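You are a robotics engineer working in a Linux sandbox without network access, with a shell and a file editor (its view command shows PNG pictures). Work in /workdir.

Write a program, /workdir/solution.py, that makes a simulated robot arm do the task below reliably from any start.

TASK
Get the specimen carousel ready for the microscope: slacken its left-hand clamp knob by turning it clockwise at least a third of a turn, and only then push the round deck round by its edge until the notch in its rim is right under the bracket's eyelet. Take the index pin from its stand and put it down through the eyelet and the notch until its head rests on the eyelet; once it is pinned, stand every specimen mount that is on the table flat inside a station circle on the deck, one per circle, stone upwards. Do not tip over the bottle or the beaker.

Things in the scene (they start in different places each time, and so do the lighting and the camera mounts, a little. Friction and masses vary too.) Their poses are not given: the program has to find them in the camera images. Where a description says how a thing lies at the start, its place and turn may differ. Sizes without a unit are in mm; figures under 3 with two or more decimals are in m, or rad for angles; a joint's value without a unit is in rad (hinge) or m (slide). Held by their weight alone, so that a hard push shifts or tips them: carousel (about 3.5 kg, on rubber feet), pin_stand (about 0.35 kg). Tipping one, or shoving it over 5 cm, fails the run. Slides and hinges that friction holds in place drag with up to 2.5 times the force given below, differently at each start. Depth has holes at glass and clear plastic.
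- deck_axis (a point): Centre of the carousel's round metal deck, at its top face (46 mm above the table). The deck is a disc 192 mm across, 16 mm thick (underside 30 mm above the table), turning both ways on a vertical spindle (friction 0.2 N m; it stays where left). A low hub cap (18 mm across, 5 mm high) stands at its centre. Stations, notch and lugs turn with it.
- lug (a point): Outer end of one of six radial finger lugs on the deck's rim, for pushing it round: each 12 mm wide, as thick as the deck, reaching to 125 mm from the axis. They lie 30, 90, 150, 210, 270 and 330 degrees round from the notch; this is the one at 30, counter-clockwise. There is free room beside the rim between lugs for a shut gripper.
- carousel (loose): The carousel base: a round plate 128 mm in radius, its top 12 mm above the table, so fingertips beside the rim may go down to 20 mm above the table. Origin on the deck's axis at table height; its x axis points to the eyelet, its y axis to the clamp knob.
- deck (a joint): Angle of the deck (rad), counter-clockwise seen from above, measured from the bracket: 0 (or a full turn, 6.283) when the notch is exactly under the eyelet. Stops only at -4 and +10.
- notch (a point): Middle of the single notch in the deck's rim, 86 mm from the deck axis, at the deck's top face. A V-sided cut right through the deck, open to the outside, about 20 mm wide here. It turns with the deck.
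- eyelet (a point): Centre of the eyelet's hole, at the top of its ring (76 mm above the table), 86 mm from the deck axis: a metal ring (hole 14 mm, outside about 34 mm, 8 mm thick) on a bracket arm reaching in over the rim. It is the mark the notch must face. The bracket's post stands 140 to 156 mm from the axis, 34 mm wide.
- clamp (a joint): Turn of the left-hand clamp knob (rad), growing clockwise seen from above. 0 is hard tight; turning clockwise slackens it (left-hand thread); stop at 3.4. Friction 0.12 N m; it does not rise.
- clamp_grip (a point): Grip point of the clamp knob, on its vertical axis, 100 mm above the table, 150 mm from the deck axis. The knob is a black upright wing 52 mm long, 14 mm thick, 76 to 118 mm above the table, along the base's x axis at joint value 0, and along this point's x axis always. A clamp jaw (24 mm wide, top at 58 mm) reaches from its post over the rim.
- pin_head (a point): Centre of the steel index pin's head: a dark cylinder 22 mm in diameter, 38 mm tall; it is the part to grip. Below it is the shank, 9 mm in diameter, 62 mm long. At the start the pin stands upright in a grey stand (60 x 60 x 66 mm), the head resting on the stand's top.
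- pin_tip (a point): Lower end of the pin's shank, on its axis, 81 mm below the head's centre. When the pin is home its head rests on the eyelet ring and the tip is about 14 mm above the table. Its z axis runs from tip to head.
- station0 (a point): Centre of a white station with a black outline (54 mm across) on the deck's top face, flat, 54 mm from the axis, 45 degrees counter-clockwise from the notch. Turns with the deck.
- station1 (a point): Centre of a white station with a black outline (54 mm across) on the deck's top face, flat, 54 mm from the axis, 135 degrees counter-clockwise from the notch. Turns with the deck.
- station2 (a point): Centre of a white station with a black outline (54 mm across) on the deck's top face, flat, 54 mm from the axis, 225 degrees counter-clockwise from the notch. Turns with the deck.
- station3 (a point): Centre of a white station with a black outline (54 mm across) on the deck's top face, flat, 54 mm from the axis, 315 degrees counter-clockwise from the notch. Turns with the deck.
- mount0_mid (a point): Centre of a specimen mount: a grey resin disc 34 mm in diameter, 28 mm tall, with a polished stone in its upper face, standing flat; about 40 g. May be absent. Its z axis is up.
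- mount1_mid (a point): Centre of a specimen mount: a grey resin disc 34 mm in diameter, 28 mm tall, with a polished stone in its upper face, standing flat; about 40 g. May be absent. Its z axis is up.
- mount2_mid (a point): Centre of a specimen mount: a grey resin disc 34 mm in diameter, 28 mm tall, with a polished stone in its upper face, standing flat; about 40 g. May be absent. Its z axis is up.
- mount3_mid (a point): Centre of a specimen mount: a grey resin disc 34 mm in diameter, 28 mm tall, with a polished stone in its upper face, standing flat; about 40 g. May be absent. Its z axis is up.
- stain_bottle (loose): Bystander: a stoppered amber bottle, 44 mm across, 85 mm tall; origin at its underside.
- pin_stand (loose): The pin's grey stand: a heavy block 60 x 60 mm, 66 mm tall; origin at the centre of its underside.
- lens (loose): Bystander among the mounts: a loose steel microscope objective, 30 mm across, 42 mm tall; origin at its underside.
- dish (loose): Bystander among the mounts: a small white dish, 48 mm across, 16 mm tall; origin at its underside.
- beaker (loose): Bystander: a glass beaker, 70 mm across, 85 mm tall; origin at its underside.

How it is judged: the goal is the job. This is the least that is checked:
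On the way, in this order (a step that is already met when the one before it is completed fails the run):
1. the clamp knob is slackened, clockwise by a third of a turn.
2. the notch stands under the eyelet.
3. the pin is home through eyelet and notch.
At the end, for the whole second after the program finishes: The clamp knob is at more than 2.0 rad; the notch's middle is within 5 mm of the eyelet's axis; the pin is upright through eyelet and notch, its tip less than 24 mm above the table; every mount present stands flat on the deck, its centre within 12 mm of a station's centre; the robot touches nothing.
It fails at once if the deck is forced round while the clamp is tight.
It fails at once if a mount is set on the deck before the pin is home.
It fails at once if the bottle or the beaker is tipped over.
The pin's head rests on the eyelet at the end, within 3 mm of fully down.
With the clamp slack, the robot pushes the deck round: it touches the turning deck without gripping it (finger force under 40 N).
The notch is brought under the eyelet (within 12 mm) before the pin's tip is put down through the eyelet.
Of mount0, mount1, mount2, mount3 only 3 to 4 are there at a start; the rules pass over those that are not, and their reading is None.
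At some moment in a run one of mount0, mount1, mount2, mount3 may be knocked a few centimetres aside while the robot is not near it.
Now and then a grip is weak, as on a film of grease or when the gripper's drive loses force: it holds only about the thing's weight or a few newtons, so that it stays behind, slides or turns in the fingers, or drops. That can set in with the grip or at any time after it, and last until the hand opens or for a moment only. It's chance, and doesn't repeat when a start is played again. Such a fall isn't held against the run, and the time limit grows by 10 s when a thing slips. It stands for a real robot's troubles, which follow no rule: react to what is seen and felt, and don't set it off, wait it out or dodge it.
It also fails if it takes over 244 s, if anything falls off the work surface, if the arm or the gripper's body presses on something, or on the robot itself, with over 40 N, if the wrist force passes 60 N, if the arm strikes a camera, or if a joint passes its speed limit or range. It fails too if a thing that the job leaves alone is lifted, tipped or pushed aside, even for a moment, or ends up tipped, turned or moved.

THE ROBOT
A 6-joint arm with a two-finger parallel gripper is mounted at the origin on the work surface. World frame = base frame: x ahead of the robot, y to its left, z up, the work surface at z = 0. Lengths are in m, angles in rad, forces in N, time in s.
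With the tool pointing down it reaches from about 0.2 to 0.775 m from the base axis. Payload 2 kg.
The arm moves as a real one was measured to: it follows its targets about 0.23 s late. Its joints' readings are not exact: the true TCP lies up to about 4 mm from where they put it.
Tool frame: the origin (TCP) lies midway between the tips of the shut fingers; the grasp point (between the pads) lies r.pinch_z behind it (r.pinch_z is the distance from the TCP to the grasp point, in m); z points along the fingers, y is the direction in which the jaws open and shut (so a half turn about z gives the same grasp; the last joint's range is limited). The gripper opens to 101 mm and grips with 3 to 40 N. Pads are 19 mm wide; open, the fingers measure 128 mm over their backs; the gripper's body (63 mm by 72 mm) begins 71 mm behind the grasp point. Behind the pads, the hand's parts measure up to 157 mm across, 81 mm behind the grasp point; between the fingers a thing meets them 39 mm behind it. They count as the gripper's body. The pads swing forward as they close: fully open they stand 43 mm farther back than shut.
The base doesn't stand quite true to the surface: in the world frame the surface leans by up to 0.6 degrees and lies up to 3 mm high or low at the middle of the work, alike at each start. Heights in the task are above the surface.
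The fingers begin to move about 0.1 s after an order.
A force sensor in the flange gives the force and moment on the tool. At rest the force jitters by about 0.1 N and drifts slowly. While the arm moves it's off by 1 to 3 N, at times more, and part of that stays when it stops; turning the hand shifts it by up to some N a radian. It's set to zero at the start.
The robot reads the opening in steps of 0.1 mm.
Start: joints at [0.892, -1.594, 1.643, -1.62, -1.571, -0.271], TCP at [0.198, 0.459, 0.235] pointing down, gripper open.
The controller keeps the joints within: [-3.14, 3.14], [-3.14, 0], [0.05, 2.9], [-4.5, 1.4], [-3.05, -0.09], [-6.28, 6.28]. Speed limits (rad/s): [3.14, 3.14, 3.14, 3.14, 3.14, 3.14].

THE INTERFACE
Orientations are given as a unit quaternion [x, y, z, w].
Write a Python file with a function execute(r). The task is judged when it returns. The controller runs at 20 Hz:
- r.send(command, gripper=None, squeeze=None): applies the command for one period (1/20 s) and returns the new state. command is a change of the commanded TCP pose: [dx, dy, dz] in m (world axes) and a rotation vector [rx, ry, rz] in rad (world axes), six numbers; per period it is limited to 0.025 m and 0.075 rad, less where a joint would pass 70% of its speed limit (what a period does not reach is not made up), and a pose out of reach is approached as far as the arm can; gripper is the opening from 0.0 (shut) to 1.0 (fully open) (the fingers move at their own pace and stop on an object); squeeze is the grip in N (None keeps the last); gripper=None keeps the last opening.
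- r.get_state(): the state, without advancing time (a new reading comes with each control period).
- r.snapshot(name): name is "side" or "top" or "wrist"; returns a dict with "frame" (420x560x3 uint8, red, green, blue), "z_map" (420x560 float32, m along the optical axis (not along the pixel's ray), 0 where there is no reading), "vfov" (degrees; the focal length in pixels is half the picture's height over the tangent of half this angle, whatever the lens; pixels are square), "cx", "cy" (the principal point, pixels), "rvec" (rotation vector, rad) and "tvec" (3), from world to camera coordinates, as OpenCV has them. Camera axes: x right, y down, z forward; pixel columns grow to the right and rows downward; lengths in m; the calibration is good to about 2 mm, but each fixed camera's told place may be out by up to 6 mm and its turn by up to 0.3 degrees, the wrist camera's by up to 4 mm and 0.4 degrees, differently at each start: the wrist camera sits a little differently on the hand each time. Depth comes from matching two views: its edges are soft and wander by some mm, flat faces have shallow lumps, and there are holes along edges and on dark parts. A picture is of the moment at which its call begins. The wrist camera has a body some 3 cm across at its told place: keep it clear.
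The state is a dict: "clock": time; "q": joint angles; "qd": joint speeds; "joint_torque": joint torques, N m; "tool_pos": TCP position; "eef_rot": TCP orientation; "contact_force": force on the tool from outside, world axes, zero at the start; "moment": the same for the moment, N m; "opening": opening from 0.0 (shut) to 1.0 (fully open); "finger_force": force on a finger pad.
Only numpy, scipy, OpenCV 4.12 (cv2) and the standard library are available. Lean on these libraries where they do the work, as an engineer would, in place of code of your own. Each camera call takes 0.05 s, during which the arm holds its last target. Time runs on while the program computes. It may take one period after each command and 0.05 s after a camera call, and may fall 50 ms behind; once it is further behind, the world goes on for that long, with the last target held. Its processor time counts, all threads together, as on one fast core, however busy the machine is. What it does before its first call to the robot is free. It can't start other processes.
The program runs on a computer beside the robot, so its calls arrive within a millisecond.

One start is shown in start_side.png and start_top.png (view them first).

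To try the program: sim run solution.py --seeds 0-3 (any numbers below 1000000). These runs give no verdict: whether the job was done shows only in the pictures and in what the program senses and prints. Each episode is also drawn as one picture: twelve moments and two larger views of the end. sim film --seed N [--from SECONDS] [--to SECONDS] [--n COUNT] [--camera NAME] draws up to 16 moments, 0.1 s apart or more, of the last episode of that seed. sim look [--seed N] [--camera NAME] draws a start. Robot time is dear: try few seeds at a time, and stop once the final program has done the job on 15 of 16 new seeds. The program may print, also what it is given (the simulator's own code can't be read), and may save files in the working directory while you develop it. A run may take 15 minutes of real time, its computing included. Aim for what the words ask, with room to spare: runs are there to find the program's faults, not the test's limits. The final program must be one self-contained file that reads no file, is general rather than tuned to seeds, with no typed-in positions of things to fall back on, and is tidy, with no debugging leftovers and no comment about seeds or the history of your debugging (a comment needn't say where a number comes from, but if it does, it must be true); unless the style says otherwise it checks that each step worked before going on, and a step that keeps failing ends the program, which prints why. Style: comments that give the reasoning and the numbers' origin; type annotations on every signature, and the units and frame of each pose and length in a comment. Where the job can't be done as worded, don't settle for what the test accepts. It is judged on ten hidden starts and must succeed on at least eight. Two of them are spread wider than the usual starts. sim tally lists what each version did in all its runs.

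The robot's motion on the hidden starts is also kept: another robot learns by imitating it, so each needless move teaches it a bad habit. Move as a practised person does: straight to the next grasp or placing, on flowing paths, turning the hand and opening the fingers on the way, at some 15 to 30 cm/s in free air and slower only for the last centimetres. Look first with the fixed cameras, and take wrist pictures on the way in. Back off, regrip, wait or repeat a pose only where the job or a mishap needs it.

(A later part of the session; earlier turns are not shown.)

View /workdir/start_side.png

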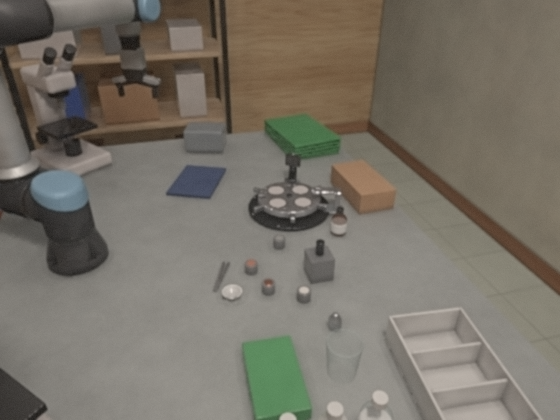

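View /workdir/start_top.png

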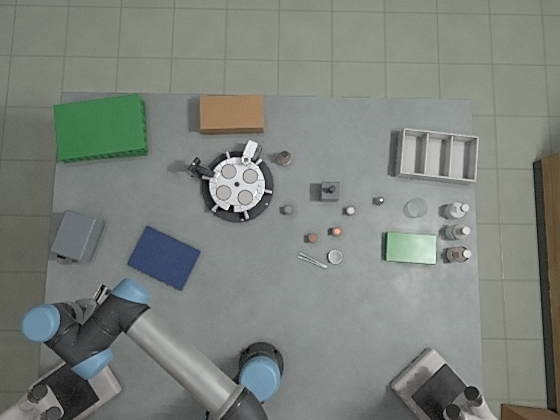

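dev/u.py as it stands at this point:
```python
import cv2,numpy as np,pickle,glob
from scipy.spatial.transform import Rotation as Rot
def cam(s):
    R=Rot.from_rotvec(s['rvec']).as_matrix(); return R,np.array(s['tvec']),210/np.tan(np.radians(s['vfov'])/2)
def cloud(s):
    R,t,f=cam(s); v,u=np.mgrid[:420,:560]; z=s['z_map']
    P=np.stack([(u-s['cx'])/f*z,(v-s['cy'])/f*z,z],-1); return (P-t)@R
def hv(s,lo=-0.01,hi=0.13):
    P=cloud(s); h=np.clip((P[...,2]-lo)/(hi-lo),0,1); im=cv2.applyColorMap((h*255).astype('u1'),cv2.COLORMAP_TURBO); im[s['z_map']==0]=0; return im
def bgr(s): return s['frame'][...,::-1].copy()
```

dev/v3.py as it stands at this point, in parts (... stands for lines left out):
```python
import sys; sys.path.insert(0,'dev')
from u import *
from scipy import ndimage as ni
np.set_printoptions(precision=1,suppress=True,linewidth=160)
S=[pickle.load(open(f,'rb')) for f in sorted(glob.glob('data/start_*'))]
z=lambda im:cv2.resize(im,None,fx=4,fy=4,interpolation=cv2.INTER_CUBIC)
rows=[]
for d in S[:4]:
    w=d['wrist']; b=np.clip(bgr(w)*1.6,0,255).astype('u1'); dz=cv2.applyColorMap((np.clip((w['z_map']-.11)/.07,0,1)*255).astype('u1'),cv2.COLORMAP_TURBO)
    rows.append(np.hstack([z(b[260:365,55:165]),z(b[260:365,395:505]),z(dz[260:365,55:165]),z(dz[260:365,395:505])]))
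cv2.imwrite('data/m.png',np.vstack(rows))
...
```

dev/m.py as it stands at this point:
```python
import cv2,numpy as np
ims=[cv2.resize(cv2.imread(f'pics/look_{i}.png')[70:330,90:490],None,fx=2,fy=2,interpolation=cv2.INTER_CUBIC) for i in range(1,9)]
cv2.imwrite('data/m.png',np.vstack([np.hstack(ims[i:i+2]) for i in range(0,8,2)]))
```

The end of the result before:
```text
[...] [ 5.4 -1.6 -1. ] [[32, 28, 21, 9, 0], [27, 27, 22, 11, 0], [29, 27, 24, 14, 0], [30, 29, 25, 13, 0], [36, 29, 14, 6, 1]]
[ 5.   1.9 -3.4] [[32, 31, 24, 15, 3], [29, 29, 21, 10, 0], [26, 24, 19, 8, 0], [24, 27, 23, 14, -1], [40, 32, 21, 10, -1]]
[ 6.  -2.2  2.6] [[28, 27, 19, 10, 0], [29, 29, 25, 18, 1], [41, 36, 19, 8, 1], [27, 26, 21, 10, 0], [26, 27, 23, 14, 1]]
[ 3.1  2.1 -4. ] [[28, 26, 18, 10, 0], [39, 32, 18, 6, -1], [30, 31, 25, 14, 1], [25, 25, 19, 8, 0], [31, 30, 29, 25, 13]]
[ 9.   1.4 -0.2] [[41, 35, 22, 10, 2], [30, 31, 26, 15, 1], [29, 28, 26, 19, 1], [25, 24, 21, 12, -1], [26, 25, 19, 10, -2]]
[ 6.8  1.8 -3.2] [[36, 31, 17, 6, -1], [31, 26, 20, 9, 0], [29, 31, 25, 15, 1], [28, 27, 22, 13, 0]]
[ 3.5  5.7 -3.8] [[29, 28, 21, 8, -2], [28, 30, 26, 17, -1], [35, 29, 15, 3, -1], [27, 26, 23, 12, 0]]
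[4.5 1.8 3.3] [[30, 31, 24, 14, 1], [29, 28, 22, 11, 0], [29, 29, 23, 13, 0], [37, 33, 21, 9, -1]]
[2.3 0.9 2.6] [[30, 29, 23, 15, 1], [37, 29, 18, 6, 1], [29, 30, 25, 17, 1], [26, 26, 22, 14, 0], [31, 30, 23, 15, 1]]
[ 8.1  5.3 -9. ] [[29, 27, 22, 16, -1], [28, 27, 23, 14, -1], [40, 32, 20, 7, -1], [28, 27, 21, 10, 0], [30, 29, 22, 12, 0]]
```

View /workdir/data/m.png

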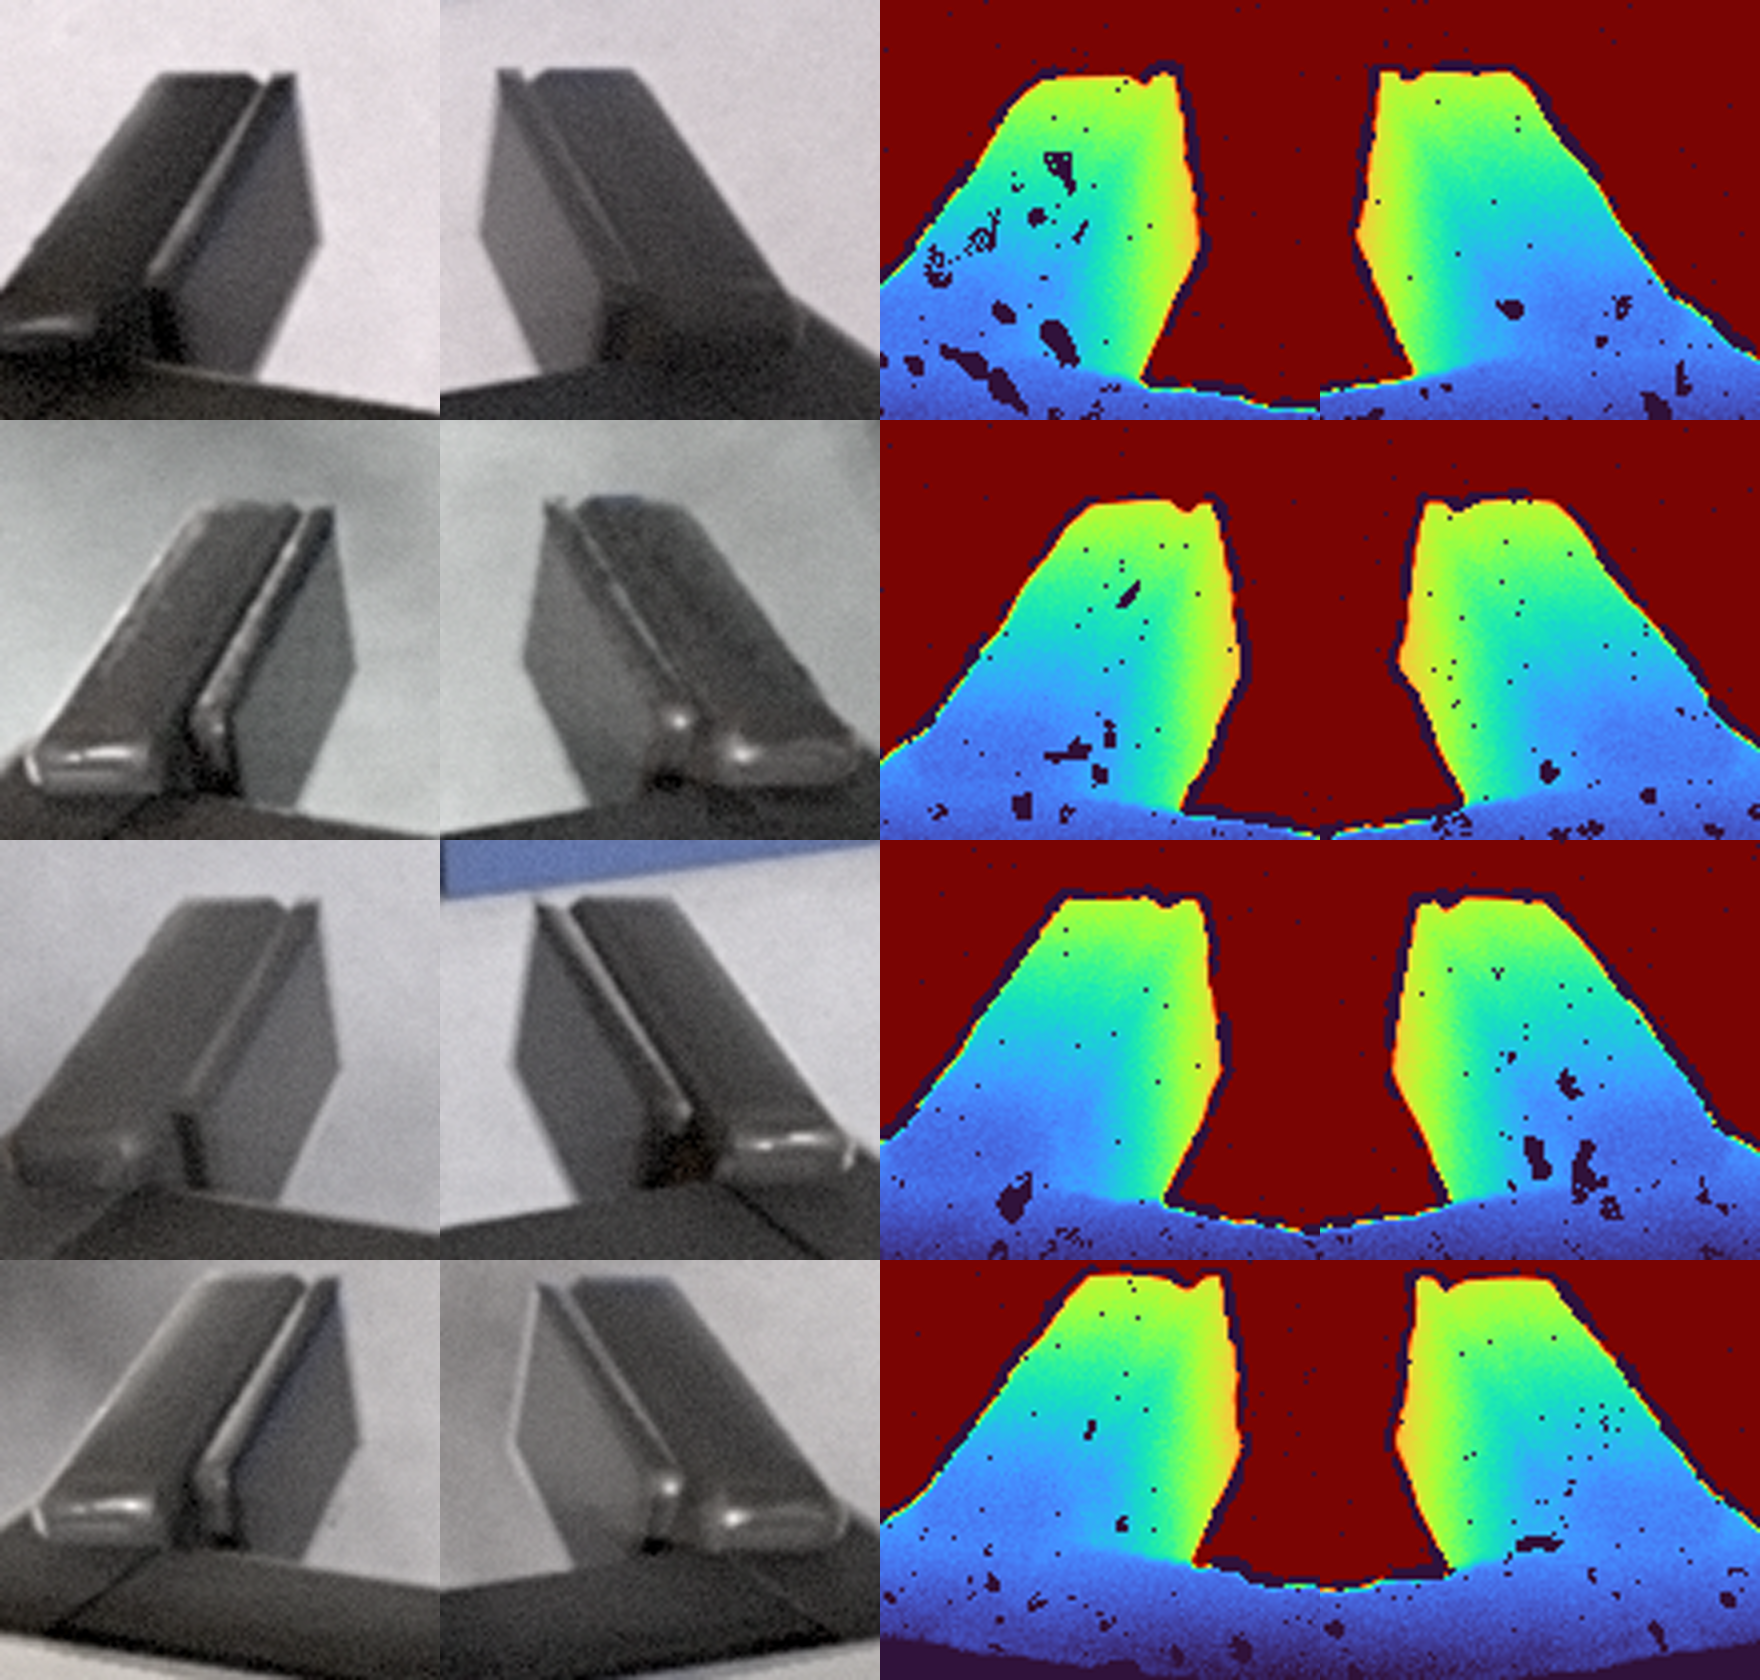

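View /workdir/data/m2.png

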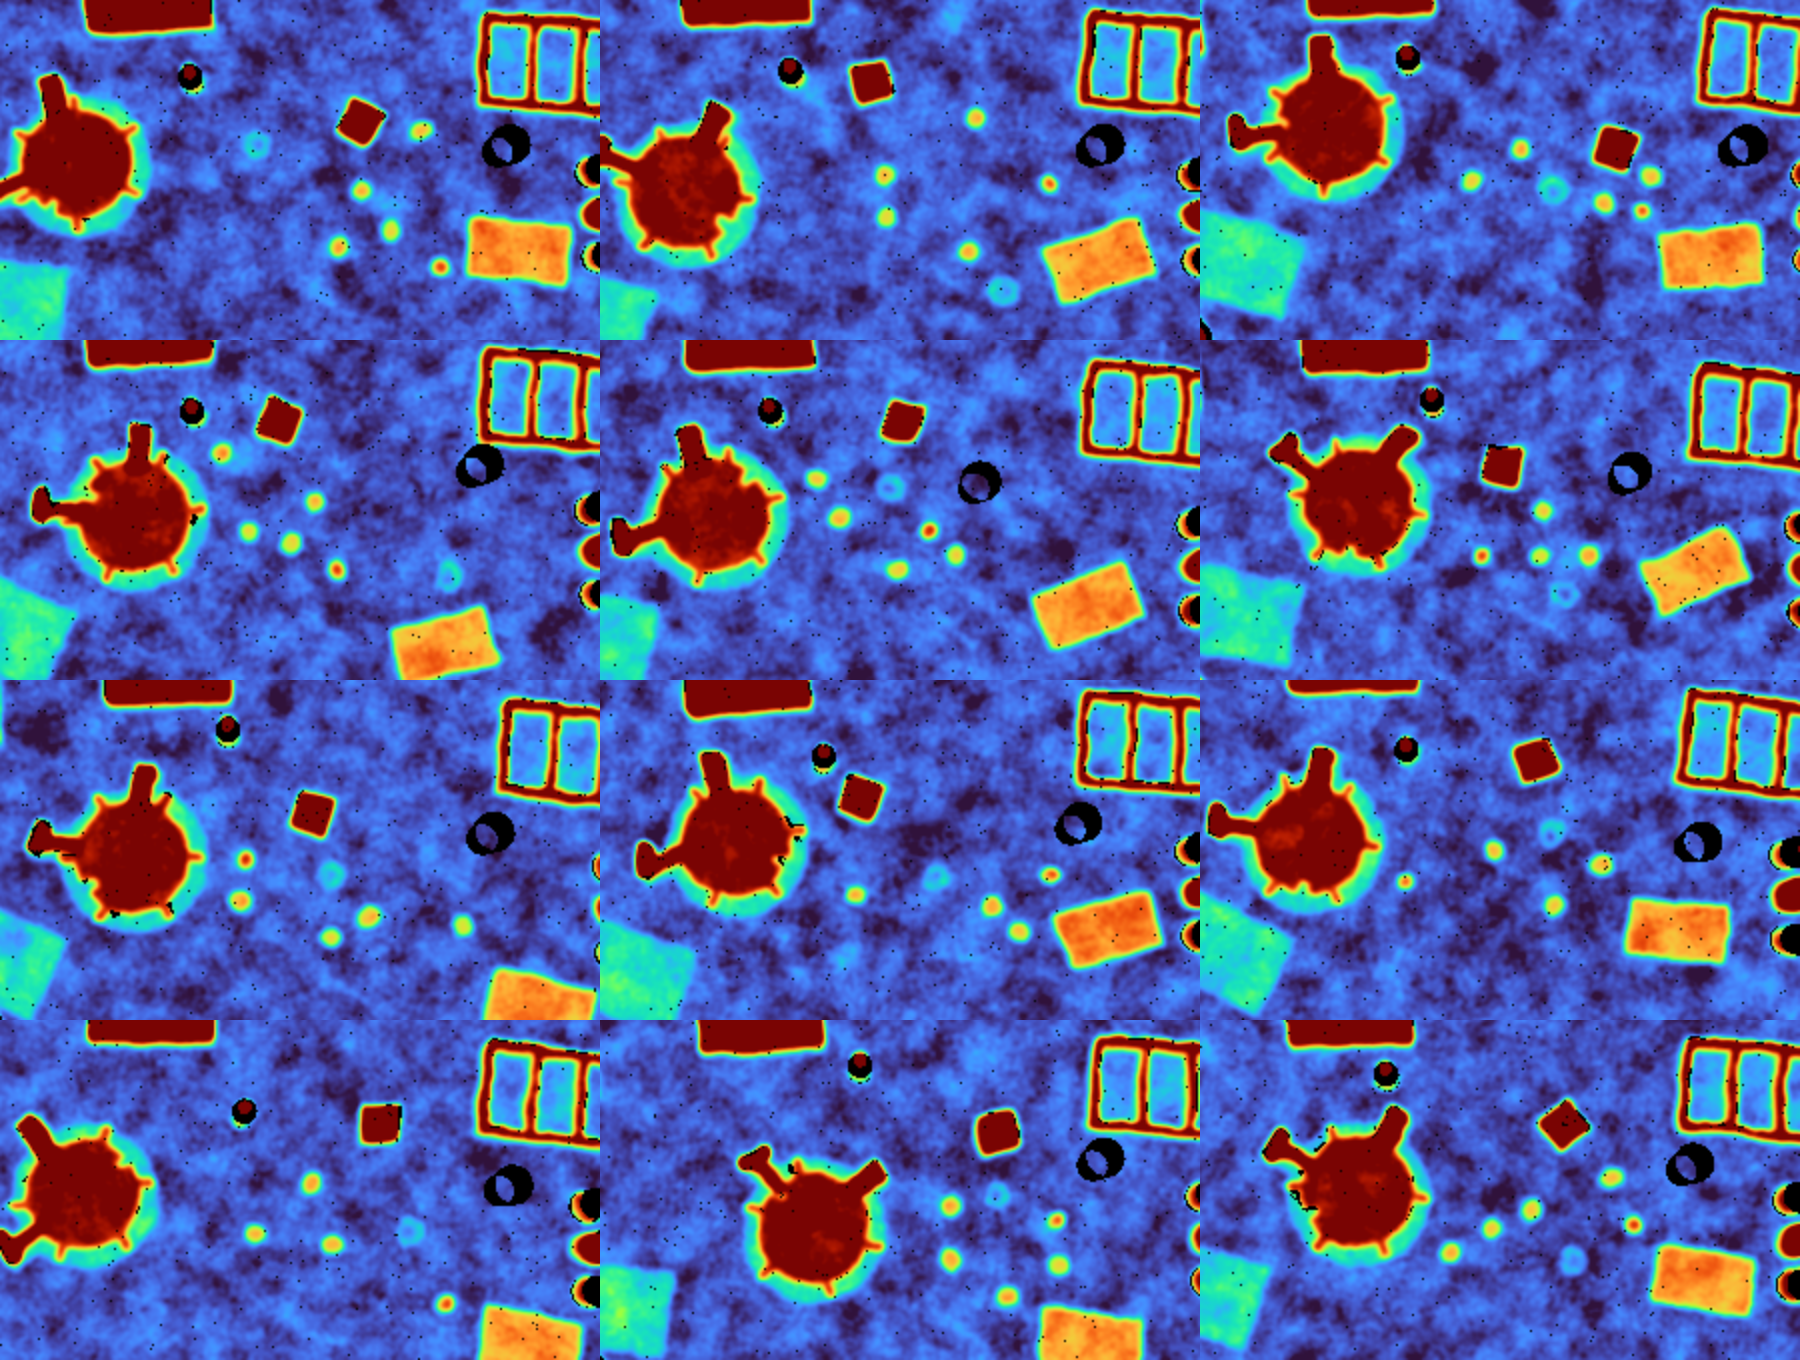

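```bash
cd /workdir; cat > dev/a_see.py <<'E'
"""Prepare the specimen carousel: slacken the clamp, push the deck round, pin it, load the mounts.

The top camera gives the layout to about 1 cm; the wrist camera refines each target on the
way in. Motion is a sum of overlapping smooth strokes, so corrections blend in without a stop.

Units are m, rad, N and s. Points are in the world (base) frame unless a comment says otherwise.
A "height" is measured from the table, a "z" in the world frame. An "angle" or "yaw" is
counter-clockwise from world x, seen from above.
"""
from __future__ import annotations

from dataclasses import dataclass
from functools import lru_cache
from typing import Any, Callable

import cv2
import numpy as np
from scipy import ndimage, optimize
from scipy.spatial.transform import Rotation

Array = np.ndarray
cv2.setNumThreads(1)  # Processor time of all threads is charged, so extra ones gain nothing.

# Sizes (m) from the task description. *_TOP are heights; *_ORBIT are distances from the deck axis.
PLATE_RADIUS, PLATE_TOP = 0.128, 0.012
DECK_RADIUS, DECK_TOP = 0.096, 0.046
LUG_HALF_WIDTH = 0.006
LUG_ANGLES = np.radians([30, 90, 150, 210, 270, 330])  # rad from the notch
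STATION_ANGLES = np.radians([45, 135, 225, 315])  # rad from the notch
STATION_ORBIT = 0.054
EYELET_ORBIT, EYELET_TOP, EYELET_HOLE, EYELET_RADIUS = 0.086, 0.076, 0.007, 0.017
KNOB_ORBIT, KNOB_TOP, KNOB_LENGTH, KNOB_WIDTH = 0.150, 0.118, 0.052, 0.014
HEAD_RADIUS, HEAD_LENGTH, SHANK_RADIUS, PIN_LENGTH = 0.011, 0.038, 0.0045, 0.100
STAND_TOP = 0.066
MOUNT_RADIUS, MOUNT_HEIGHT = 0.017, 0.028
GLASS_TOP = 0.085  # bottle and beaker alike
FULL_OPENING = 0.101


class Failure(Exception):
    """A step cannot be completed; the message says why."""


def unit(angle: float | Array) -> Array:
    """Horizontal unit vector(s) at the given angle(s)."""
    return np.stack([np.cos(angle), np.sin(angle)], axis=-1)


def wrap(angle: float | Array, period: float = 2 * np.pi) -> float | Array:
    """The equivalent angle nearest to zero."""
    return (angle + period / 2) % period - period / 2


def bearing(vector: Array) -> float:
    """Angle of a vector's horizontal part."""
    return float(np.arctan2(vector[1], vector[0]))


def span(a: Array, b: Array) -> Array:
    """Horizontal distance (m) between points."""
    return np.hypot(a[..., 0] - b[..., 0], a[..., 1] - b[..., 1])


def at_z(xy: Array, z: float) -> Array:
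    """Horizontal positions lifted to the level z."""
    return np.concatenate([xy[..., :2], np.full(xy.shape[:-1] + (1,), z)], axis=-1)


# ------------------------------------------------------------------------------------ pictures

@lru_cache(maxsize=None)
def pixel_rays(rows: int, cols: int, focal: float, cx: float, cy: float) -> Array:
    """Each pixel's ray in the camera frame, scaled to a depth of 1."""
    v, u = np.mgrid[:rows, :cols]
    return np.dstack([(u - cx) / focal, (v - cy) / focal, np.ones(u.shape)]).astype(np.float32)


class View:
    """One snapshot with its point cloud; `shift` (m, world) corrects the camera's told place."""

    def __init__(self, shot: dict[str, Any], shift: Array) -> None:
        self.frame = shot["frame"]
        raw = np.asarray(shot["z_map"], np.float32)
        # Single missing pixels take their neighbours' median; larger holes stay holes.
        self.depth = np.where(raw > 0, raw, cv2.medianBlur(raw, 3))
        self.valid = self.depth > 0
        self.focal = raw.shape[0] / 2 / np.tan(np.radians(shot["vfov"]) / 2)  # pixels
        self.centre = np.array([shot["cx"], shot["cy"]])  # pixels
        self.turn = Rotation.from_rotvec(shot["rvec"]).as_matrix()  # world to camera
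        self.eye = shift - self.turn.T @ np.asarray(shot["tvec"])
        rays = pixel_rays(*raw.shape, self.focal, *self.centre)
        self.points = cv2.transform(rays * self.depth[..., None], np.c_[self.turn.T, self.eye])
        self.table = self._fit_table()  # z = table @ (x, y, 1)
        self.height = cv2.transform(self.points, np.r_[-self.table[:2], 1, -self.table[2]][None])

    def _fit_table(self) -> Array:
        """Plane through the points near z = 0. The first band allows for the table's lean and
        the camera's error; the later ones shed the carousel's plate and other flat things."""
        cloud = self.points[::5, ::5][self.valid[::5, ::5]].astype(float)
        design = at_z(cloud, 1.0)
        near = np.abs(cloud[:, 2]) < 0.016
        if near.sum() < 300:
            return np.zeros(3)
        plane = np.array([0.0, 0.0, np.percentile(cloud[near, 2], 35)])
        for band in (0.006, 0.005, 0.004):
            near = np.abs(cloud[:, 2] - design @ plane) < band
            plane = np.linalg.lstsq(design[near], cloud[near, 2], rcond=None)[0]
        return plane

    def z_of(self, xy: Array, height: float) -> float:
        """World z of the level that is `height` above the table at xy."""
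        return float(self.table @ (xy[0], xy[1], 1.0) + height)

    def project(self, points: Array) -> Array:
        """Pixel (column, row) of world points."""
        local = (points - self.eye) @ self.turn.T
        return local[..., :2] / local[..., 2:] * self.focal + self.centre

    def on_level(self, pixels: Array, z: float) -> Array:
        """World xy where the rays of pixels (column, row) meet the level z."""
        rays = at_z((pixels - self.centre) / self.focal, 1.0) @ self.turn
        return self.eye[:2] + rays[..., :2] * (z - self.eye[2]) / rays[..., 2:]

    def heights_at(self, xy: Array, height: float) -> Array:
        """Height seen on the sight lines to points at `height`; NaN where nothing is seen."""
        u, v = self.project(at_z(xy, self.z_of(xy.reshape(-1, 2)[0], height))).T
        seen = np.where(self.valid, self.height, np.nan)
        return ndimage.map_coordinates(seen, [v, u], order=0, cval=np.nan).T

    def plan(self, image: Array, centre: Array, z: float, half: int) -> Array:
        """`image` redrawn on the level z at 1 mm a cell, `half` cells each way from `centre`.
        Columns run along world x, rows along world y; cells outside the picture are 0."""
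        corners = np.array([[0, 0], [1, 0], [1, 1], [0, 1]], np.float32) * 2 * half
        pixels = self.project(at_z(centre[:2] + (corners - half) / 1000, z)).astype(np.float32)
        warp = cv2.getPerspectiveTransform(pixels, corners)
        return cv2.warpPerspective(image.astype(np.float32), warp, (2 * half + 1, 2 * half + 1))

    def smooth_height(self, sigma: float) -> Array:
        """Heights blurred over `sigma` pixels, leaving the holes out."""
        weight = self.valid.astype(np.float32)
        total = cv2.GaussianBlur(self.height * weight, (0, 0), sigma)
        return total / (cv2.GaussianBlur(weight, (0, 0), sigma) + 1e-6)


def fingertip_centroid(view: View, tcp: Array, turn: Array) -> Array:
    """Mean (m, tool frame) of the last 40 pixel rows of both fully open fingers, as seen by the
    wrist camera; `turn` is the tool-to-world rotation. Only the hand is within 0.19 m of it."""
    holes = cv2.morphologyEx(view.depth, cv2.MORPH_CLOSE, np.ones((9, 9), np.uint8))
    depth = np.where(view.valid, view.depth, holes)
    hand = (depth > 0) & (depth < 0.19)
    rays = pixel_rays(*depth.shape, view.focal, *view.centre)
    rows, cols = np.indices(depth.shape)
    means = []
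    for side in (cols < view.centre[0], cols >= view.centre[0]):
        first = np.argmax((hand & side).sum(axis=1) >= 15)  # half a fingertip's width in pixels
        tip = hand & side & (rows < first + 40)
        means.append((rays[tip] * depth[tip, None]).mean(axis=0))
    return (np.mean(means, axis=0) @ view.turn + view.eye - tcp) @ turn


# ------------------------------------------------------------------- the layout from the top camera

@dataclass
class Carousel:
    """Pose of the carousel and its deck."""

    axis: Array  # world xyz of the centre of the deck's top face
    yaw: float  # world angle from the axis to the eyelet
    notch: float  # world angle from the axis to the notch

    def point(self, orbit: float, angle: float | Array) -> Array:
        """World xy at `orbit` from the axis, `angle` round from the eyelet."""
        return self.axis[:2] + orbit * unit(self.yaw + angle)

    def stations(self) -> Array:
        """World xy of the four stations."""
        return self.axis[:2] + STATION_ORBIT * unit(self.notch + STATION_ANGLES)

    def z_of(self, height: float) -> float:
        """World z of the level that is `height` above the table here."""
        return float(self.axis[2] - DECK_TOP + height)


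def in_reach(points: Array) -> Array:
    """Which world points the arm reaches tool down (0.2 to 0.775 m), with 3 cm to spare."""
    return np.abs(span(points, np.zeros(2)) - 0.4875) < 0.3175


def best_patch(view: View, inner: Array, radius: float, outer: Array, outer_radius: float) -> Array:
    """World point round which a disc is fullest of `inner` pixels and the ring about it, out to
    `outer_radius`, is emptiest of `outer` pixels."""
    def total(mask: Array, size: float) -> tuple[Array, float]:
        width = 2 * round(size * view.focal / view.eye[2]) + 1
        disc = cv2.getStructuringElement(cv2.MORPH_ELLIPSE, (width, width)).astype(np.float32)
        return cv2.filter2D((mask & view.valid).astype(np.float32), -1, disc), float(disc.sum())

    filled, area = total(inner, radius)
    (near, _), (far, far_area) = total(outer, radius), total(outer, outer_radius)
    score = filled / area - (far - near) / (far_area - area)
    score[~(view.valid & in_reach(view.points))] = -1
    return view.points[np.unravel_index(score.argmax(), score.shape)].astype(float)


def fit_stations(view: View, axis: Array, angles: Array, search: int) -> tuple[Array, float] | None:
    """Deck axis (world xyz) and notch angle from the stations' black outlines, which repeat every
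    quarter turn. `angles` are the notch angles to try, up to `search` mm round `axis`."""
    half = 95 + search
    z = view.z_of(axis, DECK_TOP)
    flat = view.plan(view.valid & (np.abs(view.height - DECK_TOP) < 0.009), axis, z, half) > 0.99
    if flat.sum() < 5000:  # mm2, about two stations
        return None
    z = float(np.median(view.plan(view.points[..., 2], axis, z, half)[flat]))
    grey = view.plan(cv2.cvtColor(view.frame, cv2.COLOR_RGB2GRAY), axis, z, half)
    lines = cv2.morphologyEx(np.log(grey + 10), cv2.MORPH_BLACKHAT, np.ones((9, 9), np.uint8))
    # The middle of the outline was measured 26 mm from the station's centre.
    ring = np.exp(-0.5 * (np.hypot(*np.mgrid[-30:31, -30:31]) - 26) ** 2).astype(np.float32)
    response = cv2.filter2D(lines * flat, -1, ring / ring.sum(), borderType=cv2.BORDER_CONSTANT)

    def strengths(x: Array, y: Array, angle: Array) -> Array:
        turned = np.asarray(angle)[..., None] + STATION_ANGLES
        cols = half + np.asarray(x)[..., None] + 1000 * STATION_ORBIT * np.cos(turned)
        rows = half + np.asarray(y)[..., None] + 1000 * STATION_ORBIT * np.sin(turned)
        return ndimage.map_coordinates(response, [rows, cols], order=1)

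    best = np.zeros(3)
    fine = np.linspace(-1, 1, 9)
    coarse = np.arange(-search, search + 1, 1.5)
    for shifts, turns in ((coarse, angles), (fine, 0.02 * fine)):
        grid = np.meshgrid(best[0] + shifts, best[1] + shifts, best[2] + turns)
        index = strengths(*grid).sum(axis=-1).argmax()
        best = np.array([values.flat[index] for values in grid])
    # An angle needs two outlines; chance lines give under a third of this response.
    if np.sort(strengths(*best))[-2] < 0.06:
        return None
    return np.r_[axis[:2] + best[:2] / 1000, z], float(best[2])


def notch_evidence(view: View, axis: Array, notch: float) -> float:
    """How well the heights bear out a notch, and so the lugs, at the world angle `notch`.
    Spots hidden by the bracket or the clamp count for nothing either way."""
    def excess(angles: Array, orbits: Array) -> Array:
        spots = axis[:2] + orbits[:, None, None] * unit(angles)
        seen = view.heights_at(spots, DECK_TOP)
        return seen[seen < DECK_TOP + 0.006]

    lugs = excess(notch + LUG_ANGLES, np.linspace(0.106, 0.118, 4))
    cut = excess(notch + np.linspace(-0.04, 0.04, 3), np.linspace(0.083, 0.092, 4))
    # Each threshold lies between the blurred heights seen with and without the feature.
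    return float((lugs - 0.025).sum() + (DECK_TOP - 0.008 - cut).sum())


def find_carousel(top: View) -> Carousel:
    """The carousel in a top picture: a disc at the deck's height with lower things all round."""
    level = np.abs(top.height - DECK_TOP) < 0.009
    guess = best_patch(top, level, DECK_RADIUS, top.height > 0.035, PLATE_RADIUS)
    fit = fit_stations(top, guess, np.arange(0, np.pi / 2, 0.03), 15)
    if fit is None:
        raise Failure("the carousel's stations are not visible to the top camera")
    axis, angle = fit
    notch = max(angle + np.arange(4) * np.pi / 2, key=lambda a: notch_evidence(top, axis, a))
    # The bracket's arm and, a quarter turn on, the knob stand higher than all else on it.
    yaws = np.radians(np.arange(360.0))
    arm = top.heights_at(axis[:2] + np.linspace(0.10, 0.15, 6)[:, None, None] * unit(yaws), EYELET_TOP)
    knob = top.heights_at(axis[:2] + KNOB_ORBIT * unit(yaws + np.pi / 2), KNOB_TOP)
    score = (np.abs(arm - EYELET_TOP) < 0.012).mean(axis=0) + 0.5 * (knob > KNOB_TOP - 0.03)
    score = ndimage.gaussian_filter1d(score, 5, mode="wrap")
    if score.max() < 0.6:
        raise Failure("the carousel's bracket is not visible to the top camera")
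    return Carousel(axis, float(wrap(yaws[score.argmax()])), float(notch))


def find_stand(top: View, carousel: Carousel) -> Array:
    """World xy of the pin's head in a top picture: the peak on a lone 60 mm block."""
    block = (top.height > STAND_TOP - 0.012) & (top.height < STAND_TOP + HEAD_LENGTH + 0.01)
    block &= span(top.points, carousel.axis) > KNOB_ORBIT
    centre = best_patch(top, block, 0.033, top.height > 0.045, 0.06)
    head = top.valid & (span(top.points, centre) < 0.03) & (top.height > STAND_TOP + 0.022)
    if head.sum() < 8:
        raise Failure("no pin is visible in a stand")
    return top.points[head][:, :2].mean(axis=0).astype(float)


def find_small_things(top: View, carousel: Carousel) -> list[tuple[Array, float]]:
    """Lone mount-sized things on the table in a top picture: (world xy, pointedness in m).
    Pointedness is the fall from the middle to 13 mm out."""
    height = top.smooth_height(1.2)
    peaks = (height == cv2.dilate(height, np.ones((9, 9), np.uint8))) & top.valid
    peaks &= (height > 0.019) & (height < 0.048) & in_reach(top.points)
    peaks &= span(top.points, carousel.axis) > PLATE_RADIUS + 0.005
    reach = 9  # pixels: 31 mm at the top camera's 3.4 mm a pixel
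    peaks[:reach] = peaks[-reach:] = peaks[:, :reach] = peaks[:, -reach:] = False
    rows, cols = np.mgrid[-reach:reach + 1, -reach:reach + 1]
    found = []
    for v, u in np.argwhere(peaks):
        window = np.s_[v - reach:v + reach + 1, u - reach:u + reach + 1]
        patch, radius = height[window], np.hypot(rows, cols)
        # Mostly bare table round it; a neighbour may fill part of the ring.
        if np.percentile(patch[(radius > 7) & (radius < 9.5)], 60) > 0.008 or not top.valid[window].mean() > 0.85:
            continue
        weight = np.clip(patch - 0.014, 0, 0.008) * (radius < 6.5)
        dv, du = np.average(rows, weights=weight), np.average(cols, weights=weight)
        radius = np.hypot(rows - dv, cols - du)
        raw, seen = top.height[window], top.valid[window]
        fall = raw[seen & (radius < 2)].mean() - raw[seen & (np.abs(radius - 3.9) < 0.6)].mean()
        xy = top.on_level(np.array([u + du, v + dv]), top.z_of(top.points[v, u], 0.022))
        if (weight > 0).sum() > 30 and all(span(xy, other) > 0.025 for other, _ in found):
            found.append((xy, float(fall)))
    return found


# ---------------------------------------------------------------- close looks with the wrist camera

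@dataclass
class Face:
    """A level top face seen by the wrist camera."""

    outline: Array  # world xy of its edge, where nothing hides it
    middle: Array  # world xyz of the mean of its visible part
    area: float  # m2 visible


def level_faces(view: View, near: Array, height: float, reach: float) -> list[Face]:
    """The faces at `height` (give or take 4 mm) within `reach` of `near`, nearest first."""
    z = view.z_of(near, height)
    box = view.project(at_z(near[:2] + 1.5 * reach * unit(np.arange(8) * np.pi / 4), z))
    limits = np.array(view.depth.shape[::-1])
    (u0, v0), (u1, v1) = (np.clip(edge, 0, limits).astype(int) for edge in (box.min(0), box.max(0)))
    if min(u1 - u0, v1 - v0) < 10:
        return []
    points, valid, seen = (image[v0:v1, u0:u1] for image in (view.points, view.valid, view.height))
    band = valid & (np.abs(seen - height) < 0.004)
    # An edge is a true one unless something higher, or the picture's border, cuts the face off.
    cover = np.pad(valid & (seen > height + 0.008), 1, constant_values=True).astype(np.uint8)
    cover = cv2.dilate(cover, np.ones((9, 9), np.uint8))[1:-1, 1:-1] > 0
    count, labels, stats, _ = cv2.connectedComponentsWithStats(
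        cv2.morphologyEx(band.astype(np.uint8), cv2.MORPH_OPEN, np.ones((5, 5), np.uint8)))
    faces = []
    for label in 1 + np.flatnonzero(stats[1:, cv2.CC_STAT_AREA] > 150):
        blob = labels == label
        top = float(np.percentile(points[blob][:, 2], 60))
        # 2.5 mm down is clear of the depth's lumps and takes in little of the side walls.
        mask = (blob & (points[..., 2] > top - 0.0025)).astype(np.uint8)
        mask = cv2.morphologyEx(mask, cv2.MORPH_CLOSE, np.ones((3, 3), np.uint8))
        edge = (mask > cv2.erode(mask, np.ones((3, 3), np.uint8))) & ~cover
        outline = view.on_level(np.argwhere(edge)[:, ::-1] + (u0, v0), top)
        middle = at_z(points[blob].mean(axis=0), top)
        cell = (np.linalg.norm(middle - view.eye) / view.focal) ** 2
        if len(outline) > 30 and span(middle, near) < reach:
            faces.append(Face(outline, middle, float(mask.sum() * cell)))
    return sorted(faces, key=lambda face: span(face.middle, near))


def fit_outline(gaps: Callable[[Array], Array], start: Array) -> tuple[Array, float]:
    """Parameters that minimise an outline's `gaps` (m) to a shape, and the median gap left."""
    fit = optimize.least_squares(gaps, start, loss="cauchy", f_scale=0.0007, x_scale=0.001, max_nfev=25)
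    return fit.x, float(np.median(np.abs(fit.fun)))


def see_disc(view: View, near: Array, height: float, radius: float, reach: float) -> Array | None:
    """World xyz of the centre of the nearest level round face of the given radius."""
    for face in level_faces(view, near, height, reach):
        (x, y, size), gap = fit_outline(lambda p: span(face.outline, p) - p[2], np.r_[face.middle[:2], radius])
        # Soft depth edges shrink a face by 1 to 2 mm all round.
        if -0.0035 < size - radius < 0.002 and gap < 0.001 and face.area > 0.55 * np.pi * size ** 2:
            return np.array([x, y, face.middle[2]])
    return None


def see_knob(view: View, near: Array) -> tuple[Array, float] | None:
    """World xyz of the centre of the knob's top, and the angle of its wing (modulo a half turn)."""
    for face in level_faces(view, near, KNOB_TOP, 0.04):
        centre, size, degrees = cv2.minAreaRect((face.outline * 1000).astype(np.float32))
        if abs(max(size) / 1000 - KNOB_LENGTH) > 0.008 or abs(min(size) / 1000 - KNOB_WIDTH) > 0.006:
            continue

        def gaps(p: Array) -> Array:
            along, across = np.abs((face.outline - p[:2]) @ unit(p[2] / 0.02 + np.array([0, np.pi / 2])).T).T
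            return np.maximum(along - KNOB_LENGTH / 2, across - KNOB_WIDTH / 2) + p[3]

        # The angle is fitted as an arc at 20 mm, to have the same scale as the lengths.
        angle = np.radians(degrees) + (size[0] < size[1]) * np.pi / 2
        fit, _ = fit_outline(gaps, np.r_[np.array(centre) / 1000, 0.02 * angle, 0.0])
        return at_z(fit[:2], face.middle[2]), float(fit[2] / 0.02)
    return None


def see_eyelet(view: View, near: Array, yaw: float) -> Array | None:
    """World xyz of the eyelet's centre, from its hole and the part of its rim away from the arm."""
    for face in level_faces(view, near, EYELET_TOP, 0.05):
        def gaps(p: Array, points: Array) -> Array:
            middle, half = (EYELET_RADIUS + EYELET_HOLE) / 2, (EYELET_RADIUS - EYELET_HOLE) / 2
            return np.abs(span(points, p) - middle) - half + p[2]

        def ring_part(centre: Array) -> Array:
            distance = span(face.outline, centre)
            off_arm = (face.outline - centre[:2]) @ unit(yaw) < 0.004
            return face.outline[(distance < 0.011) | (off_arm & (distance < 0.024))]

        # A ring has false fits half its width away, so start from the best of a 2 mm grid.
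        grid = near[:2] + np.mgrid[-8:9:2, -8:9:2].reshape(2, -1).T / 1000
        start = max(grid, key=lambda c: (np.abs(gaps(np.r_[c, 0.0005], face.outline)) < 0.0012).sum())
        points = ring_part(start)
        if len(points) > 60:
            fit, gap = fit_outline(lambda p: gaps(p, points), np.r_[start, 0.0])
            if gap < 0.001:
                return at_z(fit[:2], face.middle[2])
    return None
E
cat > dev/t1.py <<'E'
import sys,time; sys.path.insert(0,'dev')
from u import *
from a_see import *
np.set_printoptions(precision=1,suppress=True,linewidth=160)
S=[pickle.load(open(f,'rb')) for f in sorted(glob.glob('data/start_*'))]
Z=np.zeros(3); ims=[]; cs=[]
for d in S:
    t=time.process_time(); top=View(d['top'],Z); t1=time.process_time(); c=find_carousel(top); t2=time.process_time(); p=find_stand(top,c); th=find_small_things(top,c); t3=time.process_time()
    ev=[notch_evidence(top,c.axis,c.notch+k*np.pi/2) for k in range(4)]
    st=d['state']; fc=fingertip_centroid(View(d['wrist'],Z),st['tool_pos'],Rot.from_quat(st['eef_rot']).as_matrix()); cs.append(fc)
    print(np.array([t1-t,t2-t1,t3-t2])*1e3,c.axis*1e3,round(c.yaw,2),np.array(ev)*1e3,np.array([f for _,f in th])*1e3,'fing',fc*1e3)
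    im=cv2.resize(bgr(d['top']),None,fx=2,fy=2,interpolation=cv2.INTER_CUBIC)
    def mk(xy,z,col): cv2.circle(im,tuple((top.project(at_z(xy,z))*2+.5).round().astype(int)),3,col,-1)
    for s in c.stations(): mk(s,c.axis[2],(255,0,0))
    mk(c.point(.086,0),c.z_of(.076),(0,0,255)); mk(c.point(.15,np.pi/2),c.z_of(.118),(0,255,0)); mk(c.point(.086,c.notch-c.yaw),c.axis[2],(0,255,255)); mk(p,.104,(0,255,0))
    for xy,f in th: mk(xy,.028,(255,0,255) if f>.013 else (255,255,0))
    ims.append(im[240:580,260:860])
print(np.mean(cs,0)*1e3,np.std(cs,0)*1e3)
cv2.imwrite('data/m.png',np.vstack([np.hstack(ims[i:i+3]) for i in range(0,12,3)]))
D,L=pickle.load(open(sorted(glob.glob('data/p1_*'))[-1],'rb'))
top=View(D[0],Z); c=find_carousel(top); p=find_stand(top,c); th=find_small_things(top,c); print(c,p,th)
st=D[2]['state']; fc=fingertip_centroid(View(D[2],Z),st['tool_pos'],Rot.from_quat(st['eef_rot']).as_matrix()); print(fc*1e3)
for s in D[3:]:
    if s['name']!='wrist': continue
    t=time.process_time();v=View(s,Z); T=[time.process_time()-t]
    def tm(f,*a):
        t=time.process_time(); o=f(*a); T.append(time.process_time()-t); return o
    f=tm(fit_stations,v,c.axis,c.notch+np.arange(-.09,.1,.02),15); k=tm(see_knob,v,c.point(.15,np.pi/2)); ax=f[0] if f else c.axis
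    e=tm(see_eyelet,v,ax[:2]+.086*unit(c.yaw),c.yaw); pp=tm(see_disc,v,p,.104,.011,.03)
    o=[]
    if f: o+=['deck',f[0]*1e3,'%.2f'%np.degrees(f[1])]
    if k and f: o+=['knob r %.1f a %.2f w %.1f z %.1f'%(span(k[0],ax)*1e3,np.degrees(bearing(k[0]-ax))-90,np.degrees(wrap(k[1],np.pi)),(k[0][2]-ax[2])*1e3+46)]
    if e is not None: o+=['eye r %.1f a %.2f z %.1f'%(span(e,ax)*1e3,np.degrees(bearing(e-ax)),(e[2]-ax[2])*1e3+46)]
    if pp is not None: o+=['pin',pp*1e3]
    for xy,_ in th:
        m=see_disc(v,xy,.028,.017,.03)
        if m is not None: o+=['m',m*1e3]
    print(s['tag'],np.array(T)*1e3,*o)
E
python3 dev/t1.py
```

View /workdir/data/m.png

```text
[27.1 83.8 66.2] [555.9 259.   46.6] 0.31 [ 677.2 -386.3  318.8 -392.3] [ 8.2  9.7  5.3  8.8 17.2] fing [  6.3  -3.  -53.9]
[ 4.7 79.2 65.5] [505.2 224.   52.2] -0.44 [ 634.2 -466.4  279.6 -427. ] [ 6.3  6.4 19.9  4.   7.6] fing [  5.2   1.  -53.8]
[ 4.8 64.6 61. ] [592.5 179.   47.3] 0.12 [ 451.9 -389.6  275.7 -312.6] [11.3  5.6  5.4  5.3 21.7] fing [  7.8  -0.2 -53.6]
[ 5.6 78.9 65.8] [524.8 144.   44.7] -0.1 [ 664.  -358.4  303.5 -300.5] [ 8.   8.1  6.5  2.2 18.4] fing [ 10.1   0.6 -51.3]
[ 5.2 73.3 62.8] [531.8 173.2  50.3] 0.3 [ 575.1 -373.9  210.7 -351.8] [ 8.9  4.  21.4  5.6  2.5] fing [  7.2   0.8 -54.2]
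[ 4.3 76.2 63.8] [553.  121.1  44. ] -0.59 [ 559.3 -306.3  199.8 -297.9] [10.  21.8  5.   6. ] fing [  8.   -0.3 -50.3]
[ 5.4 80.5 63.9] [520.  167.   50.6] -0.12 [ 652.7 -263.4  323.9 -277.6] [19.1  4.1  2.6  3.8  7.4] fing [  7.1  -1.5 -52.9]
[ 5.  78.2 61.3] [570.5 148.5  47.1] 0.24 [ 407.5 -327.8  306.4 -359.2] [18.  10.4  4.   6.1] fing [  7.9   1.3 -53.9]
[ 5.3 78.3 62.1] [531.3 185.3  45.1] -0.16 [ 576.3 -355.7  268.2 -311. ] [ 8.2  1.9 20.3  4.7] fing [  5.   -3.  -51.3]
[ 5.4 80.2 65.2] [524.5 220.7  51.8] 0.72 [ 561.7 -259.2  306.5 -281.8] [ 5.4  7.9  5.8 15.8] fing [  6.7  -1.8 -53.1]
[ 4.9 79.5 68.6] [469.4  27.   50. ] -0.86 [ 325.  -346.6  262.  -242.1] [ 7.3 18.5  3.8  4.2  6.9] fing [  3.6   0.9 -51.1]
[ 5.3 75.5 65.5] [537.6 104.9  42. ] -0.49 [ 612.1 -350.3  303.5 -359.3] [ 6.3  5.8 19.7  6.8  8.1] fing [  9.   -0.4 -54.4]
[  7.   -0.5 -52.8] [1.7 1.5 1.4]
Carousel(axis=array([0.6, 0.2, 0. ]), yaw=-0.4712388980384681, notch=3.100796326794897) [ 0.7 -0.2] [(array([ 0.6, -0. ]), 0.008800694718956947), (array([ 0.6, -0.3]), 0.004756113514304161), (array([0.5, 0. ]), 0.020806998014450073), (array([ 0.5, -0.3]), 0.004520785063505173), (array([ 0.5, -0.2]), 0.004770621657371521)]
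[  4.3   0.5 -52. ]
moving [5.5 1.1 0.2 0.1 0.1]
moving [ 7.9 10.   0.7  0.4  0.1] deck [550.8 187.7  48.4] 177.38
rest [5.2 9.5 9.3 5.6 0.1] deck [550.3 188.7  48.1] 177.66 knob r 150.3 a -26.70 w -37.3 z 118.3 eye r 84.6 a -24.83 z 76.3
moving [ 5.3 10.2  8.3  7.2  0.1] deck [550.6 187.7  48.1] 177.66 knob r 150.3 a -26.66 w -37.4 z 118.2 eye r 85.0 a -25.38 z 76.6
rest [ 5.9 10.4  8.2  7.5  0.1] deck [551.6 187.9  48.1] 177.66 knob r 148.0 a -27.10 w -37.5 z 118.1 eye r 85.7 a -26.52 z 76.6
rest [5.2 9.5 0.6 7.7 0.1] deck [553.3 191.4  48. ] 177.66 eye r 85.7 a -27.63 z 76.2
rest [ 5.4  9.9 10.3  6.3  0.1] deck [556.6 189.7  48. ] 177.66 knob r 147.2 a -26.03 w -36.1 z 119.0 eye r 84.2 a -26.76 z 76.4 m [637.3 -40.8  29.2]
rest [5.  9.7 1.3 8.7 0.1] deck [553.3 191.7  47.7] 177.95 eye r 86.0 a -27.32 z 76.3
moving [6.2 1.2 0.1 0.4 0.4] m [636.5 -44.6  29.6]
rest [5.6 1.1 0.1 0.1 5.1] pin [ 654.6 -185.4  104.9] m [637.3 -45.9  29.4] m [ 471.  -279.9   28.3] m [ 456.1 -216.3   28.2]
rest [5.8 1.1 0.1 0.1 4.8] pin [ 652.8 -186.8  105.1] m [ 469.9 -280.4   28.7] m [ 454.7 -217.7   28.5]
```

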